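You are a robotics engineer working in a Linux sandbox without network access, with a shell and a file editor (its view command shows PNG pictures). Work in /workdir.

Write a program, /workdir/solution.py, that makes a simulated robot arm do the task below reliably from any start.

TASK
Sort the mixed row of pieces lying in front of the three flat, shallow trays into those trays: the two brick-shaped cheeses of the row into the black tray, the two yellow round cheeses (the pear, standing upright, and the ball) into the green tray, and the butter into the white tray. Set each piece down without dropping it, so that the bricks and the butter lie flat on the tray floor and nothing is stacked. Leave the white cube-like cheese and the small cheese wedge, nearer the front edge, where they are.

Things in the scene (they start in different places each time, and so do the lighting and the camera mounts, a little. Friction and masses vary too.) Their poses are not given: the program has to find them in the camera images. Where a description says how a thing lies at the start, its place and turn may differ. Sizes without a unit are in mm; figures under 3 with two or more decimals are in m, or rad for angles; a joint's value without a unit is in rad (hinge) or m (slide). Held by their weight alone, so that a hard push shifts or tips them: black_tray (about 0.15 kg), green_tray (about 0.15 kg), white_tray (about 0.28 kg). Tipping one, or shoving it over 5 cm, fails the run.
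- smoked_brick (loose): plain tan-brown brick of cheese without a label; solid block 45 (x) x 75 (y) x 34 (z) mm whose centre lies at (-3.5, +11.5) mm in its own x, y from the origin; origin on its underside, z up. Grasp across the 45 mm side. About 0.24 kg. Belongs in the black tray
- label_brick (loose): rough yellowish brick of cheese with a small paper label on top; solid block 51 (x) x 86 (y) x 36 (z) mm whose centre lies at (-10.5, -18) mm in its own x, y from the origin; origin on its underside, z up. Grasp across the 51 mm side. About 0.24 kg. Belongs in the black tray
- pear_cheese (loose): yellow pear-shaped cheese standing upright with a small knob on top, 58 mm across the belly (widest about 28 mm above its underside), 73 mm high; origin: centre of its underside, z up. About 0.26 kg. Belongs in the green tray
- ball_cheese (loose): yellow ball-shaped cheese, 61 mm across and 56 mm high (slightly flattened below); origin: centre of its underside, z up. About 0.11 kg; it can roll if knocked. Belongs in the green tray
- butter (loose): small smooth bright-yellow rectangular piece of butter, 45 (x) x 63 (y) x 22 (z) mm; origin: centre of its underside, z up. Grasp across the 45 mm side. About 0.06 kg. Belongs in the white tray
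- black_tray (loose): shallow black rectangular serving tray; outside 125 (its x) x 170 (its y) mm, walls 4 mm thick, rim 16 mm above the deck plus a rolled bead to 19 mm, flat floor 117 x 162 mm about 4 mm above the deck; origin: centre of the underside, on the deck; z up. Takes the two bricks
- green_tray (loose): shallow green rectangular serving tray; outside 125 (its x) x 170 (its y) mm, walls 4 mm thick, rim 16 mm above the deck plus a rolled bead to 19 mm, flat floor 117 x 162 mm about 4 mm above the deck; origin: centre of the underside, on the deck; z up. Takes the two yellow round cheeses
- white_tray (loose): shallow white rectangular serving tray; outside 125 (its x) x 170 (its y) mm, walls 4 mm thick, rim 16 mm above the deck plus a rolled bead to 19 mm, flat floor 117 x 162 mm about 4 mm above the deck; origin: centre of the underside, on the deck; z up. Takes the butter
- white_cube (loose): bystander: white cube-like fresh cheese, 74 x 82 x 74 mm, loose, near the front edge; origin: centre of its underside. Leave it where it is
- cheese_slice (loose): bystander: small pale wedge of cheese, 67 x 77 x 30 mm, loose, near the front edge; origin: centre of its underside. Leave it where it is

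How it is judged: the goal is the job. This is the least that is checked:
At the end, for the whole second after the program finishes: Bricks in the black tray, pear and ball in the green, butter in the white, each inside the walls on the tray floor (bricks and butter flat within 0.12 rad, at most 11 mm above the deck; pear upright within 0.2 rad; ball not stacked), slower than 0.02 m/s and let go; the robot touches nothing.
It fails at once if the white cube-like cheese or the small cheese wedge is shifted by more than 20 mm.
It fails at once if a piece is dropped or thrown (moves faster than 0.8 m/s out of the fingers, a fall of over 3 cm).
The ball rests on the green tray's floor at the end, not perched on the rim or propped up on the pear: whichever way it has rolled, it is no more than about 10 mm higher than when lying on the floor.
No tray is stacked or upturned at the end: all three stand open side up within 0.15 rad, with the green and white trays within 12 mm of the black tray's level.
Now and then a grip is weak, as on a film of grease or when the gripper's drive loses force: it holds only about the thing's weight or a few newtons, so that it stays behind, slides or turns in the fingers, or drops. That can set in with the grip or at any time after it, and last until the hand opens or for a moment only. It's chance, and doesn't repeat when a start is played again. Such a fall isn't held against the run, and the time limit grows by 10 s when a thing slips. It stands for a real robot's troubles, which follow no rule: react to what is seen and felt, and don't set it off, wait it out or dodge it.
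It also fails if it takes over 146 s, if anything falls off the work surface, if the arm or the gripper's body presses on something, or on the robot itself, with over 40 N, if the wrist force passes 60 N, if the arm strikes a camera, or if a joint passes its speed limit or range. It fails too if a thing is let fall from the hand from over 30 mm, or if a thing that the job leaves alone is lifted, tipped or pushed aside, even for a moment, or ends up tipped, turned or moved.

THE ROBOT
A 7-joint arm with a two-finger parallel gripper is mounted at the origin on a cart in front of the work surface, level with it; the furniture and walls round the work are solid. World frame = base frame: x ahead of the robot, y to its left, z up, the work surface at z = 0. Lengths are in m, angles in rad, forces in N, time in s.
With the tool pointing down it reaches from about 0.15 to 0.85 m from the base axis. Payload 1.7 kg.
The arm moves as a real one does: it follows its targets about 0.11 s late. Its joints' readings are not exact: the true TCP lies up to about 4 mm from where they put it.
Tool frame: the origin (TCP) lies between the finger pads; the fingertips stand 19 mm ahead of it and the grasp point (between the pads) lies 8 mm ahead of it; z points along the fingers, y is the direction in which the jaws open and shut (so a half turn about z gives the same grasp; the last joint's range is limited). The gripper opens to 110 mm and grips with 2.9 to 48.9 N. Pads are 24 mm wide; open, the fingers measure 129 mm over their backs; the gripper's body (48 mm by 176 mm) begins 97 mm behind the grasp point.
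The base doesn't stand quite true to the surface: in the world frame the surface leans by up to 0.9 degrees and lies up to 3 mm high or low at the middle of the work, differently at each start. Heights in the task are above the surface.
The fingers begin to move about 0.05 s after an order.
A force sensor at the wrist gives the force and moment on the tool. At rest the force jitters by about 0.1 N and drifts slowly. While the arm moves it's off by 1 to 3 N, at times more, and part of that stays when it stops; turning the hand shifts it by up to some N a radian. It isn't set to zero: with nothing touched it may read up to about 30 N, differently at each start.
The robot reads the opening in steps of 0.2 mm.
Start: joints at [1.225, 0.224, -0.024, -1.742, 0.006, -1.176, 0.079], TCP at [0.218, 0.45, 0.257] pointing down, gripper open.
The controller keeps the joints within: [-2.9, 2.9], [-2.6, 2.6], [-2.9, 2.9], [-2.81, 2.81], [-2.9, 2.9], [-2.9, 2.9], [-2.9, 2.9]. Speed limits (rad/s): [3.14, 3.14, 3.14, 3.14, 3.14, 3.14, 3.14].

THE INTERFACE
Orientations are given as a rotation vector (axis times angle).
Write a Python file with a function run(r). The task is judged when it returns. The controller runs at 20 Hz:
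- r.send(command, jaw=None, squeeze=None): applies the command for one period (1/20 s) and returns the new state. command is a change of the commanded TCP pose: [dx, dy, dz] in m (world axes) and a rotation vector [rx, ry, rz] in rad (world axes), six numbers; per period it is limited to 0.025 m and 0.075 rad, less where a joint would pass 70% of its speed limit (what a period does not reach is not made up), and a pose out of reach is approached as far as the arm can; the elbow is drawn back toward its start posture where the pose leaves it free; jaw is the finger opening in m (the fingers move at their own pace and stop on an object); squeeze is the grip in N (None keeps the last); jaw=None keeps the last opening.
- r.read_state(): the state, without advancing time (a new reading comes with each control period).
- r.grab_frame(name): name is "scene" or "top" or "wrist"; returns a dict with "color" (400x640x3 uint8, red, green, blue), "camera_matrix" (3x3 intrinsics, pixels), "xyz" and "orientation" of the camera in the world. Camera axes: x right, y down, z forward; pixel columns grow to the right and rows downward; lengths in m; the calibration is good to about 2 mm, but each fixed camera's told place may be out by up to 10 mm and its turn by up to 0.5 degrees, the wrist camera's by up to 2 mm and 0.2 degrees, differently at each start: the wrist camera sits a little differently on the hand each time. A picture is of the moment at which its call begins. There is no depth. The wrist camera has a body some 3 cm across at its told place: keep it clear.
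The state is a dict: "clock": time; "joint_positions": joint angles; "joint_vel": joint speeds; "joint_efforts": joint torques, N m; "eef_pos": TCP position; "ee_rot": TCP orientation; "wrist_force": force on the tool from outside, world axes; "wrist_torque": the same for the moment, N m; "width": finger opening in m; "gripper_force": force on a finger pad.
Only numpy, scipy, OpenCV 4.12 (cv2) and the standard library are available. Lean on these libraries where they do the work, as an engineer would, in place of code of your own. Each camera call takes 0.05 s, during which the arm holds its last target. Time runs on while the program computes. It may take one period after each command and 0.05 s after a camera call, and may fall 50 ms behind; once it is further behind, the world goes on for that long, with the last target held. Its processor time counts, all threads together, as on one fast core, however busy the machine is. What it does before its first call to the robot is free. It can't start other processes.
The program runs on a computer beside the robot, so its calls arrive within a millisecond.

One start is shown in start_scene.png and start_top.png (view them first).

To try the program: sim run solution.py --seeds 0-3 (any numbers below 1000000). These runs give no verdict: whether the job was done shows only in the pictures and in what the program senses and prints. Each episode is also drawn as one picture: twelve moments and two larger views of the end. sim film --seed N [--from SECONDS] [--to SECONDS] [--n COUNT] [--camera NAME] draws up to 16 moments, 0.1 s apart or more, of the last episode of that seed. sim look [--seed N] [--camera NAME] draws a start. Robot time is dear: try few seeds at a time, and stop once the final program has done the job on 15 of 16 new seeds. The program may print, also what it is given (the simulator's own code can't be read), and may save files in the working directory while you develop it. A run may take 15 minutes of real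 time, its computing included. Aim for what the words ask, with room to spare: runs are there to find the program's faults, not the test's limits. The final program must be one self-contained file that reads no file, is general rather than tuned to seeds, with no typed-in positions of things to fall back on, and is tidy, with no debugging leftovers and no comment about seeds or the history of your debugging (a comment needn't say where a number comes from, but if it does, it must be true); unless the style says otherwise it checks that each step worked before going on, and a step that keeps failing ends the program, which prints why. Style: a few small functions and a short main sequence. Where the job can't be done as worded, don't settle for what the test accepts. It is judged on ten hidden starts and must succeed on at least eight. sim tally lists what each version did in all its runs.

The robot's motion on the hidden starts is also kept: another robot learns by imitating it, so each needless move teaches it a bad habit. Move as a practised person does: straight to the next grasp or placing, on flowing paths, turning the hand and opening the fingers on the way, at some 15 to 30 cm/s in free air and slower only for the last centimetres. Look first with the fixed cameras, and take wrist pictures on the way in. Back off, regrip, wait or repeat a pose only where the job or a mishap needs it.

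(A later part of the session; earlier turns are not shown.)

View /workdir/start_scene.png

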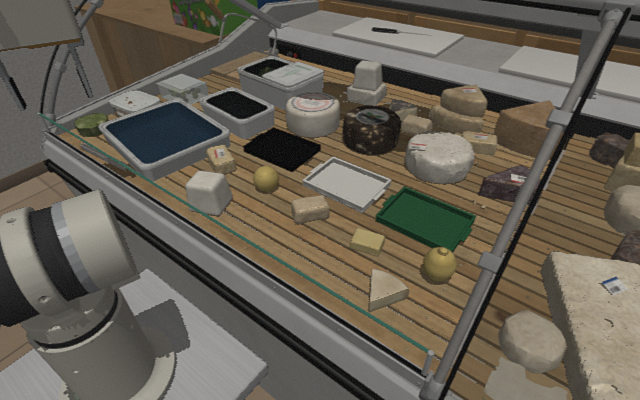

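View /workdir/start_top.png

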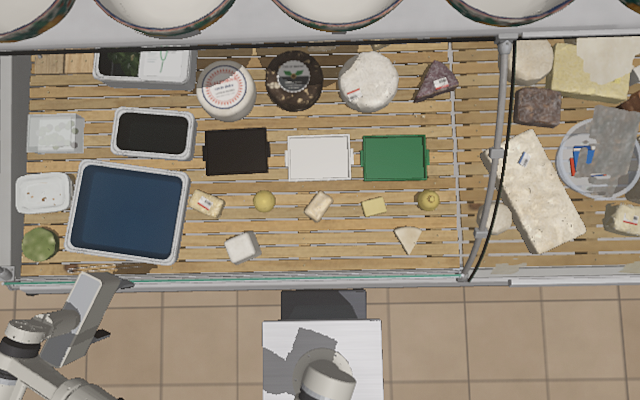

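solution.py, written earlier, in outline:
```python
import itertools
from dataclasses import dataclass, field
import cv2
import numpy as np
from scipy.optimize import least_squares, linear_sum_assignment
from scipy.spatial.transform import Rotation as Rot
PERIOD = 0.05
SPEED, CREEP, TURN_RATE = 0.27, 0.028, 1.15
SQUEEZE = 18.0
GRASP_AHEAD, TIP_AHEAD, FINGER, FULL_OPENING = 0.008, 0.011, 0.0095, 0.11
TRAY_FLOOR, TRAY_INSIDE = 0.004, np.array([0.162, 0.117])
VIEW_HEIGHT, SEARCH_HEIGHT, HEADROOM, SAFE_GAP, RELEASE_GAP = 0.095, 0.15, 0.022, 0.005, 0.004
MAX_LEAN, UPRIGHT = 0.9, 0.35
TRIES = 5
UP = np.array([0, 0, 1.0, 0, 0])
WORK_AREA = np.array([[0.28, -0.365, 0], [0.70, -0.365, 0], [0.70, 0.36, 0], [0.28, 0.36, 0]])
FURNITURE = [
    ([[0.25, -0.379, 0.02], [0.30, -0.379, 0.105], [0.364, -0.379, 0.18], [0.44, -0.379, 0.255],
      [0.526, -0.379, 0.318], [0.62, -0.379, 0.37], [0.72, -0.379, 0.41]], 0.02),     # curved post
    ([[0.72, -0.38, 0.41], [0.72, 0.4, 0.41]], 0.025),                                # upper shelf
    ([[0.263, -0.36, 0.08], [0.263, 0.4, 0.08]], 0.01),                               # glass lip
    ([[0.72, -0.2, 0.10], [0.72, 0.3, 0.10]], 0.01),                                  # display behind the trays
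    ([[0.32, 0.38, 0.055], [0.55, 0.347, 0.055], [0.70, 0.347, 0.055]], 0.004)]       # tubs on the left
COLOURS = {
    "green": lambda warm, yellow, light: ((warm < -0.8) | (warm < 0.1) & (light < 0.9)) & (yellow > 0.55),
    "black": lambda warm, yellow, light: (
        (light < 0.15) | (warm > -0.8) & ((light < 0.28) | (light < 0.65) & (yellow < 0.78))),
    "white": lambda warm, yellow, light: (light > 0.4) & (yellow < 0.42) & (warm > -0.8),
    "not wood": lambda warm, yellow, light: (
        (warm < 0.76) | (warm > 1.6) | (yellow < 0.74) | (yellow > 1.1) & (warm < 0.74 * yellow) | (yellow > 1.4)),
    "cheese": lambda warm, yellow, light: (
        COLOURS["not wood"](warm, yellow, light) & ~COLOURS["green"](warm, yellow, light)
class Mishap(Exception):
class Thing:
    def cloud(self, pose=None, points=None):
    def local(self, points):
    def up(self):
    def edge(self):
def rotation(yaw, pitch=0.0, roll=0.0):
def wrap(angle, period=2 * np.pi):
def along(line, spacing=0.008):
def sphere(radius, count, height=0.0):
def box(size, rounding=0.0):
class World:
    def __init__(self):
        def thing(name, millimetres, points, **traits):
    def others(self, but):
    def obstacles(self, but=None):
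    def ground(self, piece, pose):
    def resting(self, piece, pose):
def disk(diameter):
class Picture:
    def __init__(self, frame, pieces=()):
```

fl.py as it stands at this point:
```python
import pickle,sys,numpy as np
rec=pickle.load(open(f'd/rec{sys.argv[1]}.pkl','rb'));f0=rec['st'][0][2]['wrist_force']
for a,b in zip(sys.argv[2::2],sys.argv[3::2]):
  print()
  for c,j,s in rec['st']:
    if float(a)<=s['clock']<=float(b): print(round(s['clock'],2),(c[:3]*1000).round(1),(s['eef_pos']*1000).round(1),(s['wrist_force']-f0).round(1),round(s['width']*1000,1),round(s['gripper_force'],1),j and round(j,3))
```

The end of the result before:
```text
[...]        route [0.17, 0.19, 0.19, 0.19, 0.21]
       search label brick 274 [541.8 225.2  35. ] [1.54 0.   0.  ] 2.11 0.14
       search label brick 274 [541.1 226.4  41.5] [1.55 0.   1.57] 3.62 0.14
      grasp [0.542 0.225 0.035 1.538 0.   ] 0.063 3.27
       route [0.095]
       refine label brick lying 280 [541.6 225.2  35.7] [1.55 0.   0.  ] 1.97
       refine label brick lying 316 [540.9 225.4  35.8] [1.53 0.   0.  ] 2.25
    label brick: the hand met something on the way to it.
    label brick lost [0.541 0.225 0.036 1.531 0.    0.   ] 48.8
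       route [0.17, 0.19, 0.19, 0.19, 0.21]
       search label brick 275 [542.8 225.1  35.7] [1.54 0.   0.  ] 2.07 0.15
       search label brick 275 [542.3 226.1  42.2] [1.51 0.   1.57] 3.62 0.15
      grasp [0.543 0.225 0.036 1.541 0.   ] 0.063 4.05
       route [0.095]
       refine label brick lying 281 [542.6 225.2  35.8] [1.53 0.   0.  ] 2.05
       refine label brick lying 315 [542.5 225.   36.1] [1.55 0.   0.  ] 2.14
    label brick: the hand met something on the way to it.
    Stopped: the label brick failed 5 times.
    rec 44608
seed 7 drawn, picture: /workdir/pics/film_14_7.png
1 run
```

```bash
cd /workdir; cat > sh.py <<'E'
import pickle,sys,cv2,numpy as np
rec=pickle.load(open(f'd/rec{sys.argv[1]}.pkl','rb'));o=[]
for n,f,s in rec['fr'][1:]:
    if any(float(a)<=s['clock']<=float(b) for a,b in zip(sys.argv[2::2],sys.argv[3::2])):
        im=cv2.resize(f['color'][90:340,190:490,::-1],None,fx=1.6,fy=1.6,interpolation=cv2.INTER_CUBIC);cv2.putText(im,'%.2f'%s['clock'],(5,20),0,.6,(0,255,255),2);o.append(im)
o+=[o[0]*0]*(-len(o)%4);cv2.imwrite('b.png',np.vstack([np.hstack(o[i:i+4]) for i in range(0,len(o),4)]))
E
python3 sh.py 44608 8 22 40 46; python3 fl.py 44608 41.3 42.7 45 45.8
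```

View /workdir/b.png

View /workdir/pics/film_14_7.png

```text

41.3 [ 0.   0.  -1.3] [538.3 226.3  70.4] [-0.3  0.3  0.9] 62.9 0.0 0.063
41.35 [ 0.   0.  -1.3] [538.4 226.3  69.3] [-0.5  0.2  0. ] 62.9 0.0 0.063
41.4 [ 0.   0.  -1.3] [538.4 226.3  68. ] [-0.4  0.3 -0.1] 62.9 0.0 0.063
41.45 [ 0.   0.  -1.3] [538.4 226.3  66.6] [-0.3  0.  -0.4] 62.9 0.0 0.063
41.5 [ 0.   0.  -1.3] [538.3 226.2  65.2] [-0.3  0.2 -0. ] 62.9 0.0 0.063
41.55 [ 0.   0.  -1.2] [538.3 226.2  63.8] [-0.6 -0.1  0.1] 62.9 0.0 0.063
41.6 [ 0.   0.  -1.1] [538.2 226.2  62.4] [-0.4  0.1 -0.2] 62.9 0.0 0.063
41.65 [ 0.   0.  -0.9] [538.2 226.1  61.1] [-0.6  0.4  0. ] 62.9 0.0 0.063
41.7 [ 0.   0.  -0.7] [538.2 226.1  60. ] [ 0.1  0.1 -0.4] 62.9 0.0 0.063
41.75 [ 0.   0.  -0.4] [538.1 226.   59. ] [-0.4  0.2  0. ] 62.9 0.0 0.063
41.8 [ 0.   0.  -0.2] [538.1 226.   58.3] [-0.  -0.  -0.2] 62.9 0.0 0.063
41.85 [ 0.   0.  -0.1] [538.2 226.   57.8] [-0.4 -0.  -0.2] 62.9 0.0 0.063
41.9 [ 0.  0. -0.] [538.2 226.   57.5] [-0.2  0.1 -0.5] 62.9 0.0 0.063
41.95 [0. 0. 0.] [538.2 225.9  57.4] [-0.3 -0.  -0.1] 62.9 0.0 0.0
42.0 [0. 0. 0.] [538.3 225.9  57.4] [-0.2  0.   0.1] 59.6 0.0 0.0
42.05 [0. 0. 0.] [537.8 226.   57.3] [-2.   0.7  2.2] 53.1 1.4 0.0
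42.1 [0. 0. 0.] [537.9 226.1  57.4] [-0.5  0.6  4.9] 51.6 14.5 0.0
42.2 [0.  0.  0.1] [537.9 226.   57.4] [-0.6  0.2  4.1] 51.6 14.1 None
42.25 [0.  0.  0.7] [537.9 226.   57.4] [-0.6  0.4  4. ] 51.6 14.1 None
42.3 [0.  0.  1.7] [537.8 226.   57.4] [-0.4  0.7  4. ] 51.6 14.0 None
42.35 [0.  0.  3.1] [537.9 226.   57.6] [-0.1  0.6  3.2] 51.2 13.9 None
42.4 [0.  0.  4.9] [538.  226.1  59.1] [0.4 1.4 2.9] 48.5 13.8 None
42.45 [0.  0.  6.6] [537.6 226.   61.9] [-0.5  1.7 -0.2] 43.5 12.9 None
42.5 [0.  0.  8.1] [536.8 225.8  66.2] [-0.6  0.1 -1.1] 36.4 12.5 None
42.55 [0.  0.  6.4] [536.8 225.6  72.4] [-0.  -0.7 -1. ] 24.0 12.6 None
42.6 [0.  0.  3.8] [537.4 225.6  79.9] [ 1.2  0.1 -0.3] 9.8 0.0 None
42.65 [ 0.  -0.   1.4] [538.2 225.8  86.9] [ 1.1  0.1 -0.3] 3.6 0.0 None
42.7 [0. 0. 0.] [538.9 226.1  91.8] [0.8 1.1 0.8] 1.3 0.0 None

45.0 [ 0.   0.  -1.5] [538.4 225.6  64. ] [-0.6  0.3 -0.9] 62.9 0.0 0.063
45.05 [ 0.   0.  -1.3] [538.6 225.7  62. ] [-1.3  0.3 -0.1] 62.9 0.0 0.063
45.1 [ 0.   0.  -1.3] [538.9 225.8  60.6] [-0.2 -0.  -0.1] 62.9 0.0 0.063
45.15 [ 0.   0.  -1.3] [539.1 225.9  59.5] [0.  0.  0.1] 62.9 0.0 0.063
45.2 [ 0.   0.  -1.3] [539.3 225.9  58.3] [0.1 0.4 0.1] 62.9 0.0 0.063
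45.25 [ 0.   0.  -1.3] [539.3 226.   57. ] [-0.3  0.2  0.3] 62.9 0.0 0.063
45.3 [ 0.   0.  -1.3] [539.3 225.9  55.7] [-0.   0.3 -0. ] 62.9 0.0 0.063
45.35 [ 0.   0.  -1.3] [538.9 225.9  54.5] [-4.4  1.6  9.3] 63.1 4.9 0.063
45.4 [-0.6  0.2  2.7] [538.7 225.7  53.4] [-2.7  0.2  5.3] 63.1 3.0 None
45.45 [0. 0. 0.] [538.5 225.6  53. ] [-2.3  0.6  4.1] 63.1 2.0 None
45.5 [0. 0. 0.] [538.4 225.7  53. ] [-1.7  0.4  3.2] 63.1 1.8 None
45.55 [0. 0. 0.] [538.4 225.7  53. ] [-1.3  0.2  3.1] 63.1 1.5 None
45.6 [0. 0. 0.] [538.4 225.7  53.1] [-1.1 -0.1  2.7] 63.1 1.3 None
45.65 [0. 0. 0.] [538.5 225.7  53.1] [-0.8 -0.3  2.3] 62.9 1.1 0.079
45.7 [0. 0. 0.] [538.6 225.8  53.1] [-0.  -0.1  0.2] 66.5 0.0 0.079
45.75 [0. 0. 0.] [538.6 225.7  53.1] [-0.4  0.1 -0.1] 72.9 0.0 0.079
45.8 [0. 0. 0.] [538.5 225.7  53.1] [-0.3  0.  -0.1] 76.9 0.0 0.079
```

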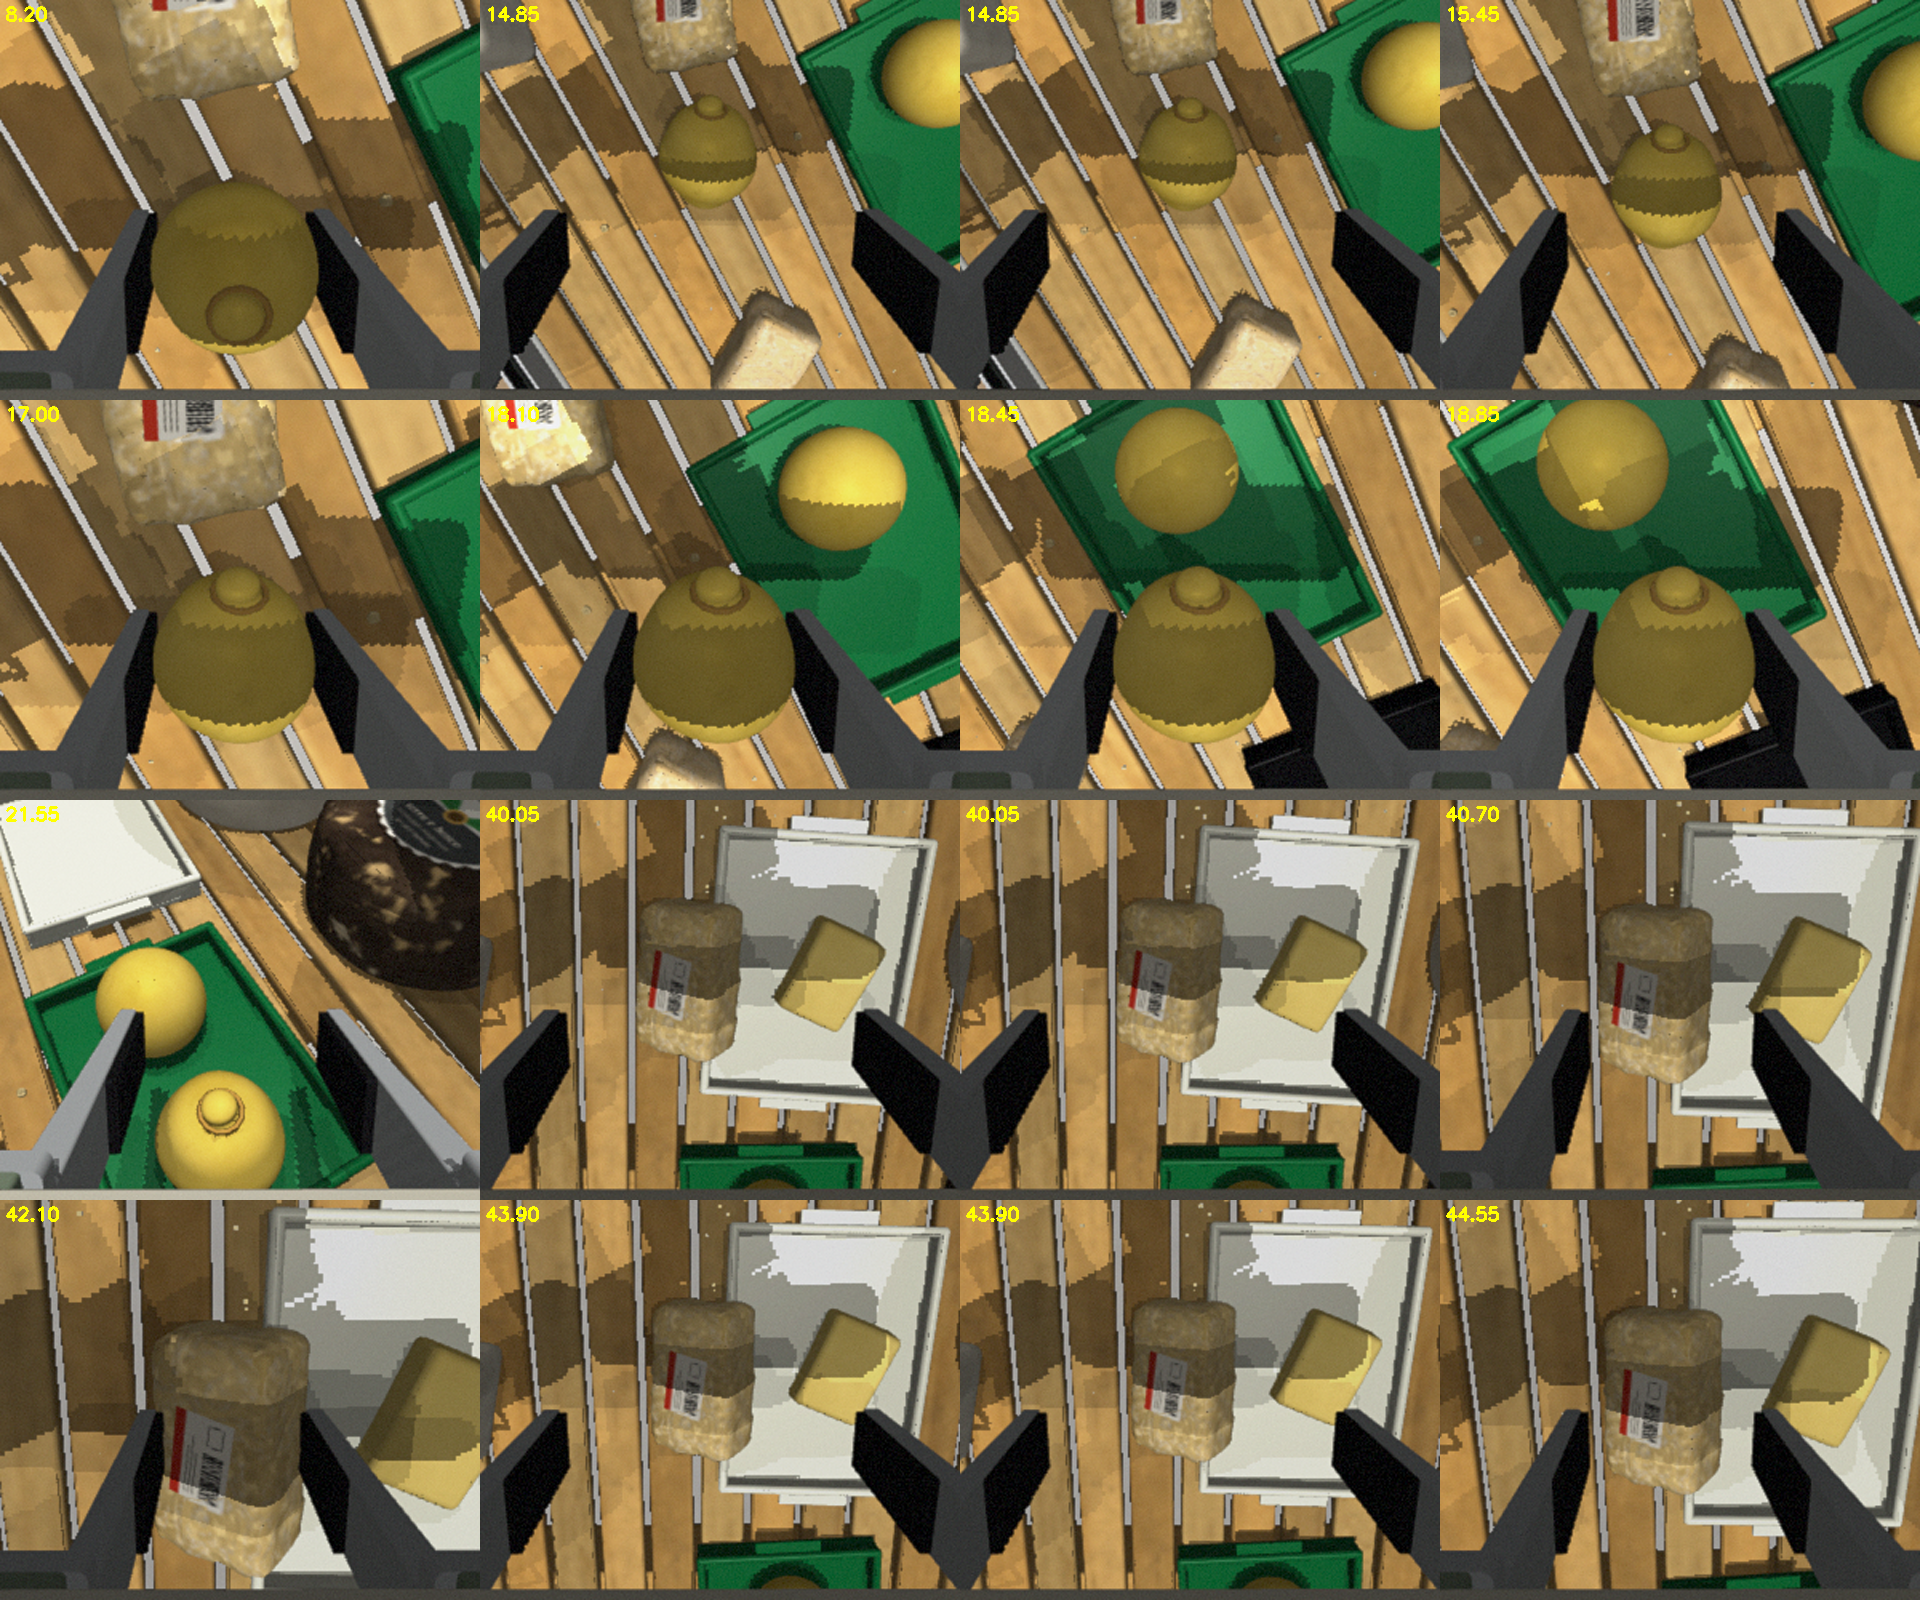

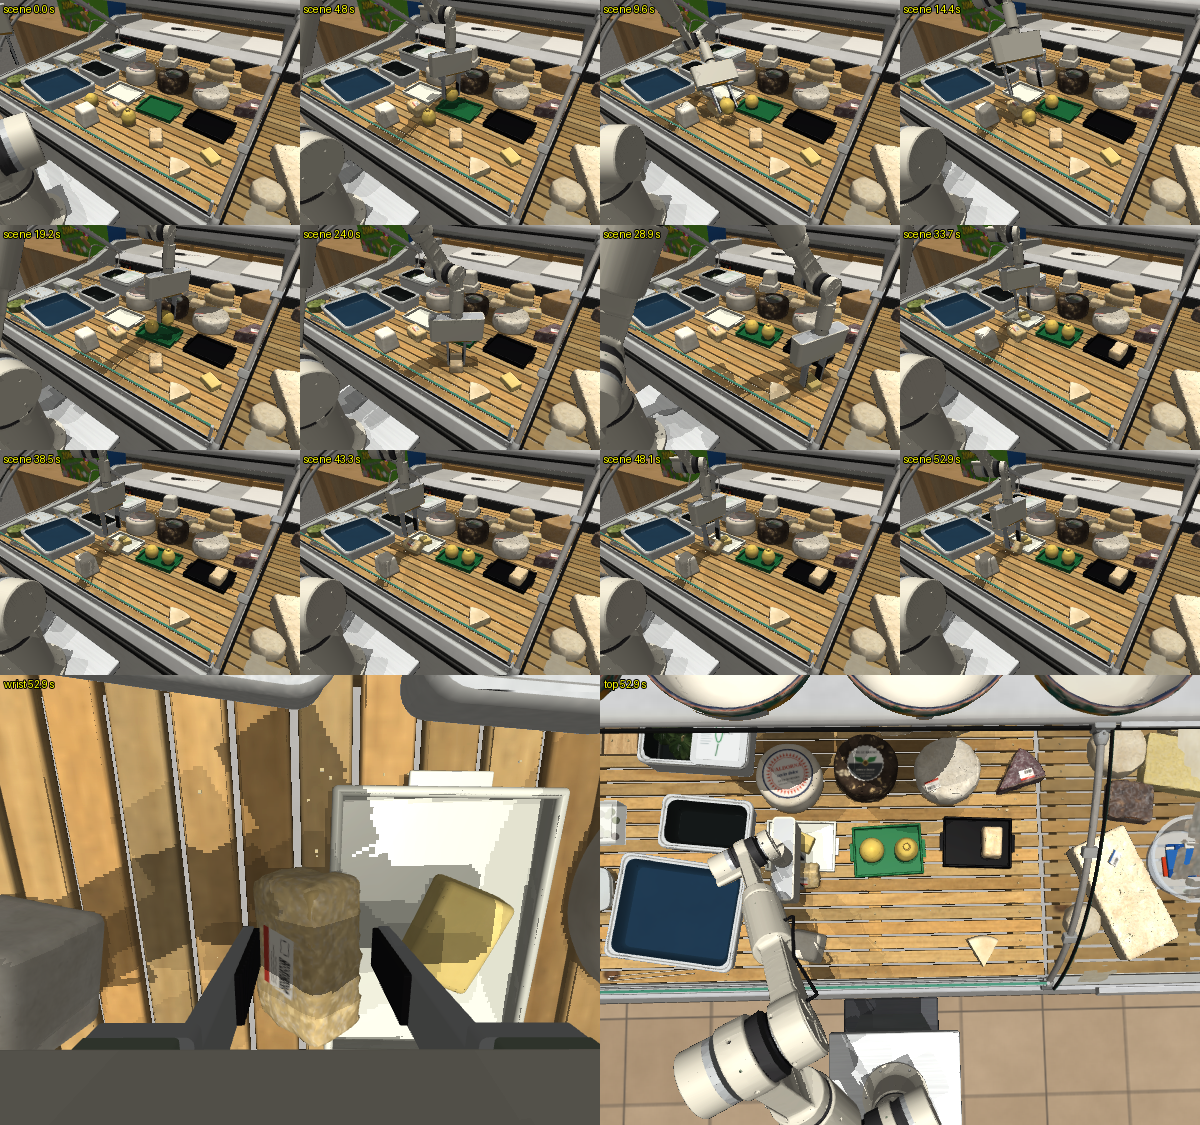

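```bash
cd /workdir; cat > t5.py <<'E'
from solution import *
import pickle,glob
W=World();pear=W.pieces[3];tiles=[]
def ring(p,blob,pose):
    x,y,w,h=cv2.boundingRect(blob);mm=p.pixels(.001,pose)
    inside=cv2.erode(cv2.fillConvexPoly(np.zeros((h,w),np.uint8),cv2.convexHull(blob-np.int32([x,y])),1),disk(5),borderValue=0)>0
    warm=p.layers[0,y:y+h,x:x+w];warm=np.where(inside,warm,np.median(warm[inside]))
    marks=cv2.morphologyEx(cv2.GaussianBlur(warm,(0,0),.7*mm),cv2.MORPH_TOPHAT,disk(9*mm))
    st=np.percentile(marks[inside],99)
    loops=cv2.findContours(cv2.morphologyEx((marks>.6*st).astype('u1'),cv2.MORPH_CLOSE,disk(4*mm)),cv2.RETR_EXTERNAL,cv2.CHAIN_APPROX_NONE,offset=(x,y))[0]
    c,r=cv2.minEnclosingCircle(max(loops,key=len));return st,c,r/mm,mm
for k in glob.glob('d/rec*.pkl'):
  for n,f,s in pickle.load(open(k,'rb'))['fr'][1:]:
    if n!='wrist': continue
    p=Picture(f);COLOURS['y']=lambda w,y,l:(y>1.3)&(w>-.5)&(l>.3);reg=1-p.hidden
    for b in p.blobs('y',reg,21):
        b=cv2.convexHull(b)[:,0];c,r=cv2.minEnclosingCircle(b)
        if r<25 or r>70 or cv2.contourArea(b)<.72*np.pi*r*r or c[1]<r+5: continue
        d=.0295*p.focal/np.sqrt(cv2.contourArea(b)/np.pi);pose=p.origin+p.rays([c])[0]*d
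        st,cc,rr,mm=ring(p,b,pose);im=f['color'][...,::-1].copy();cv2.circle(im,np.int32(cc),int(rr*mm),(0,0,255))
        t=cv2.resize(cv2.getRectSubPix(im,(int(2.3*r),)*2,c),(130,130));cv2.putText(t,'%.2f %d'%(st,rr),(2,12),0,.45,(255,255,255));tiles.append((st,t))
tiles=[t for s,t in sorted(tiles,key=lambda a:a[0])];tiles+=[tiles[0]*0]*(-len(tiles)%14)
cv2.imwrite('b.png',np.vstack([np.hstack(tiles[i:i+14]) for i in range(0,len(tiles),14)]))
E
python3 t5.py && echo ok
```

View /workdir/b.png

```text
ok
```

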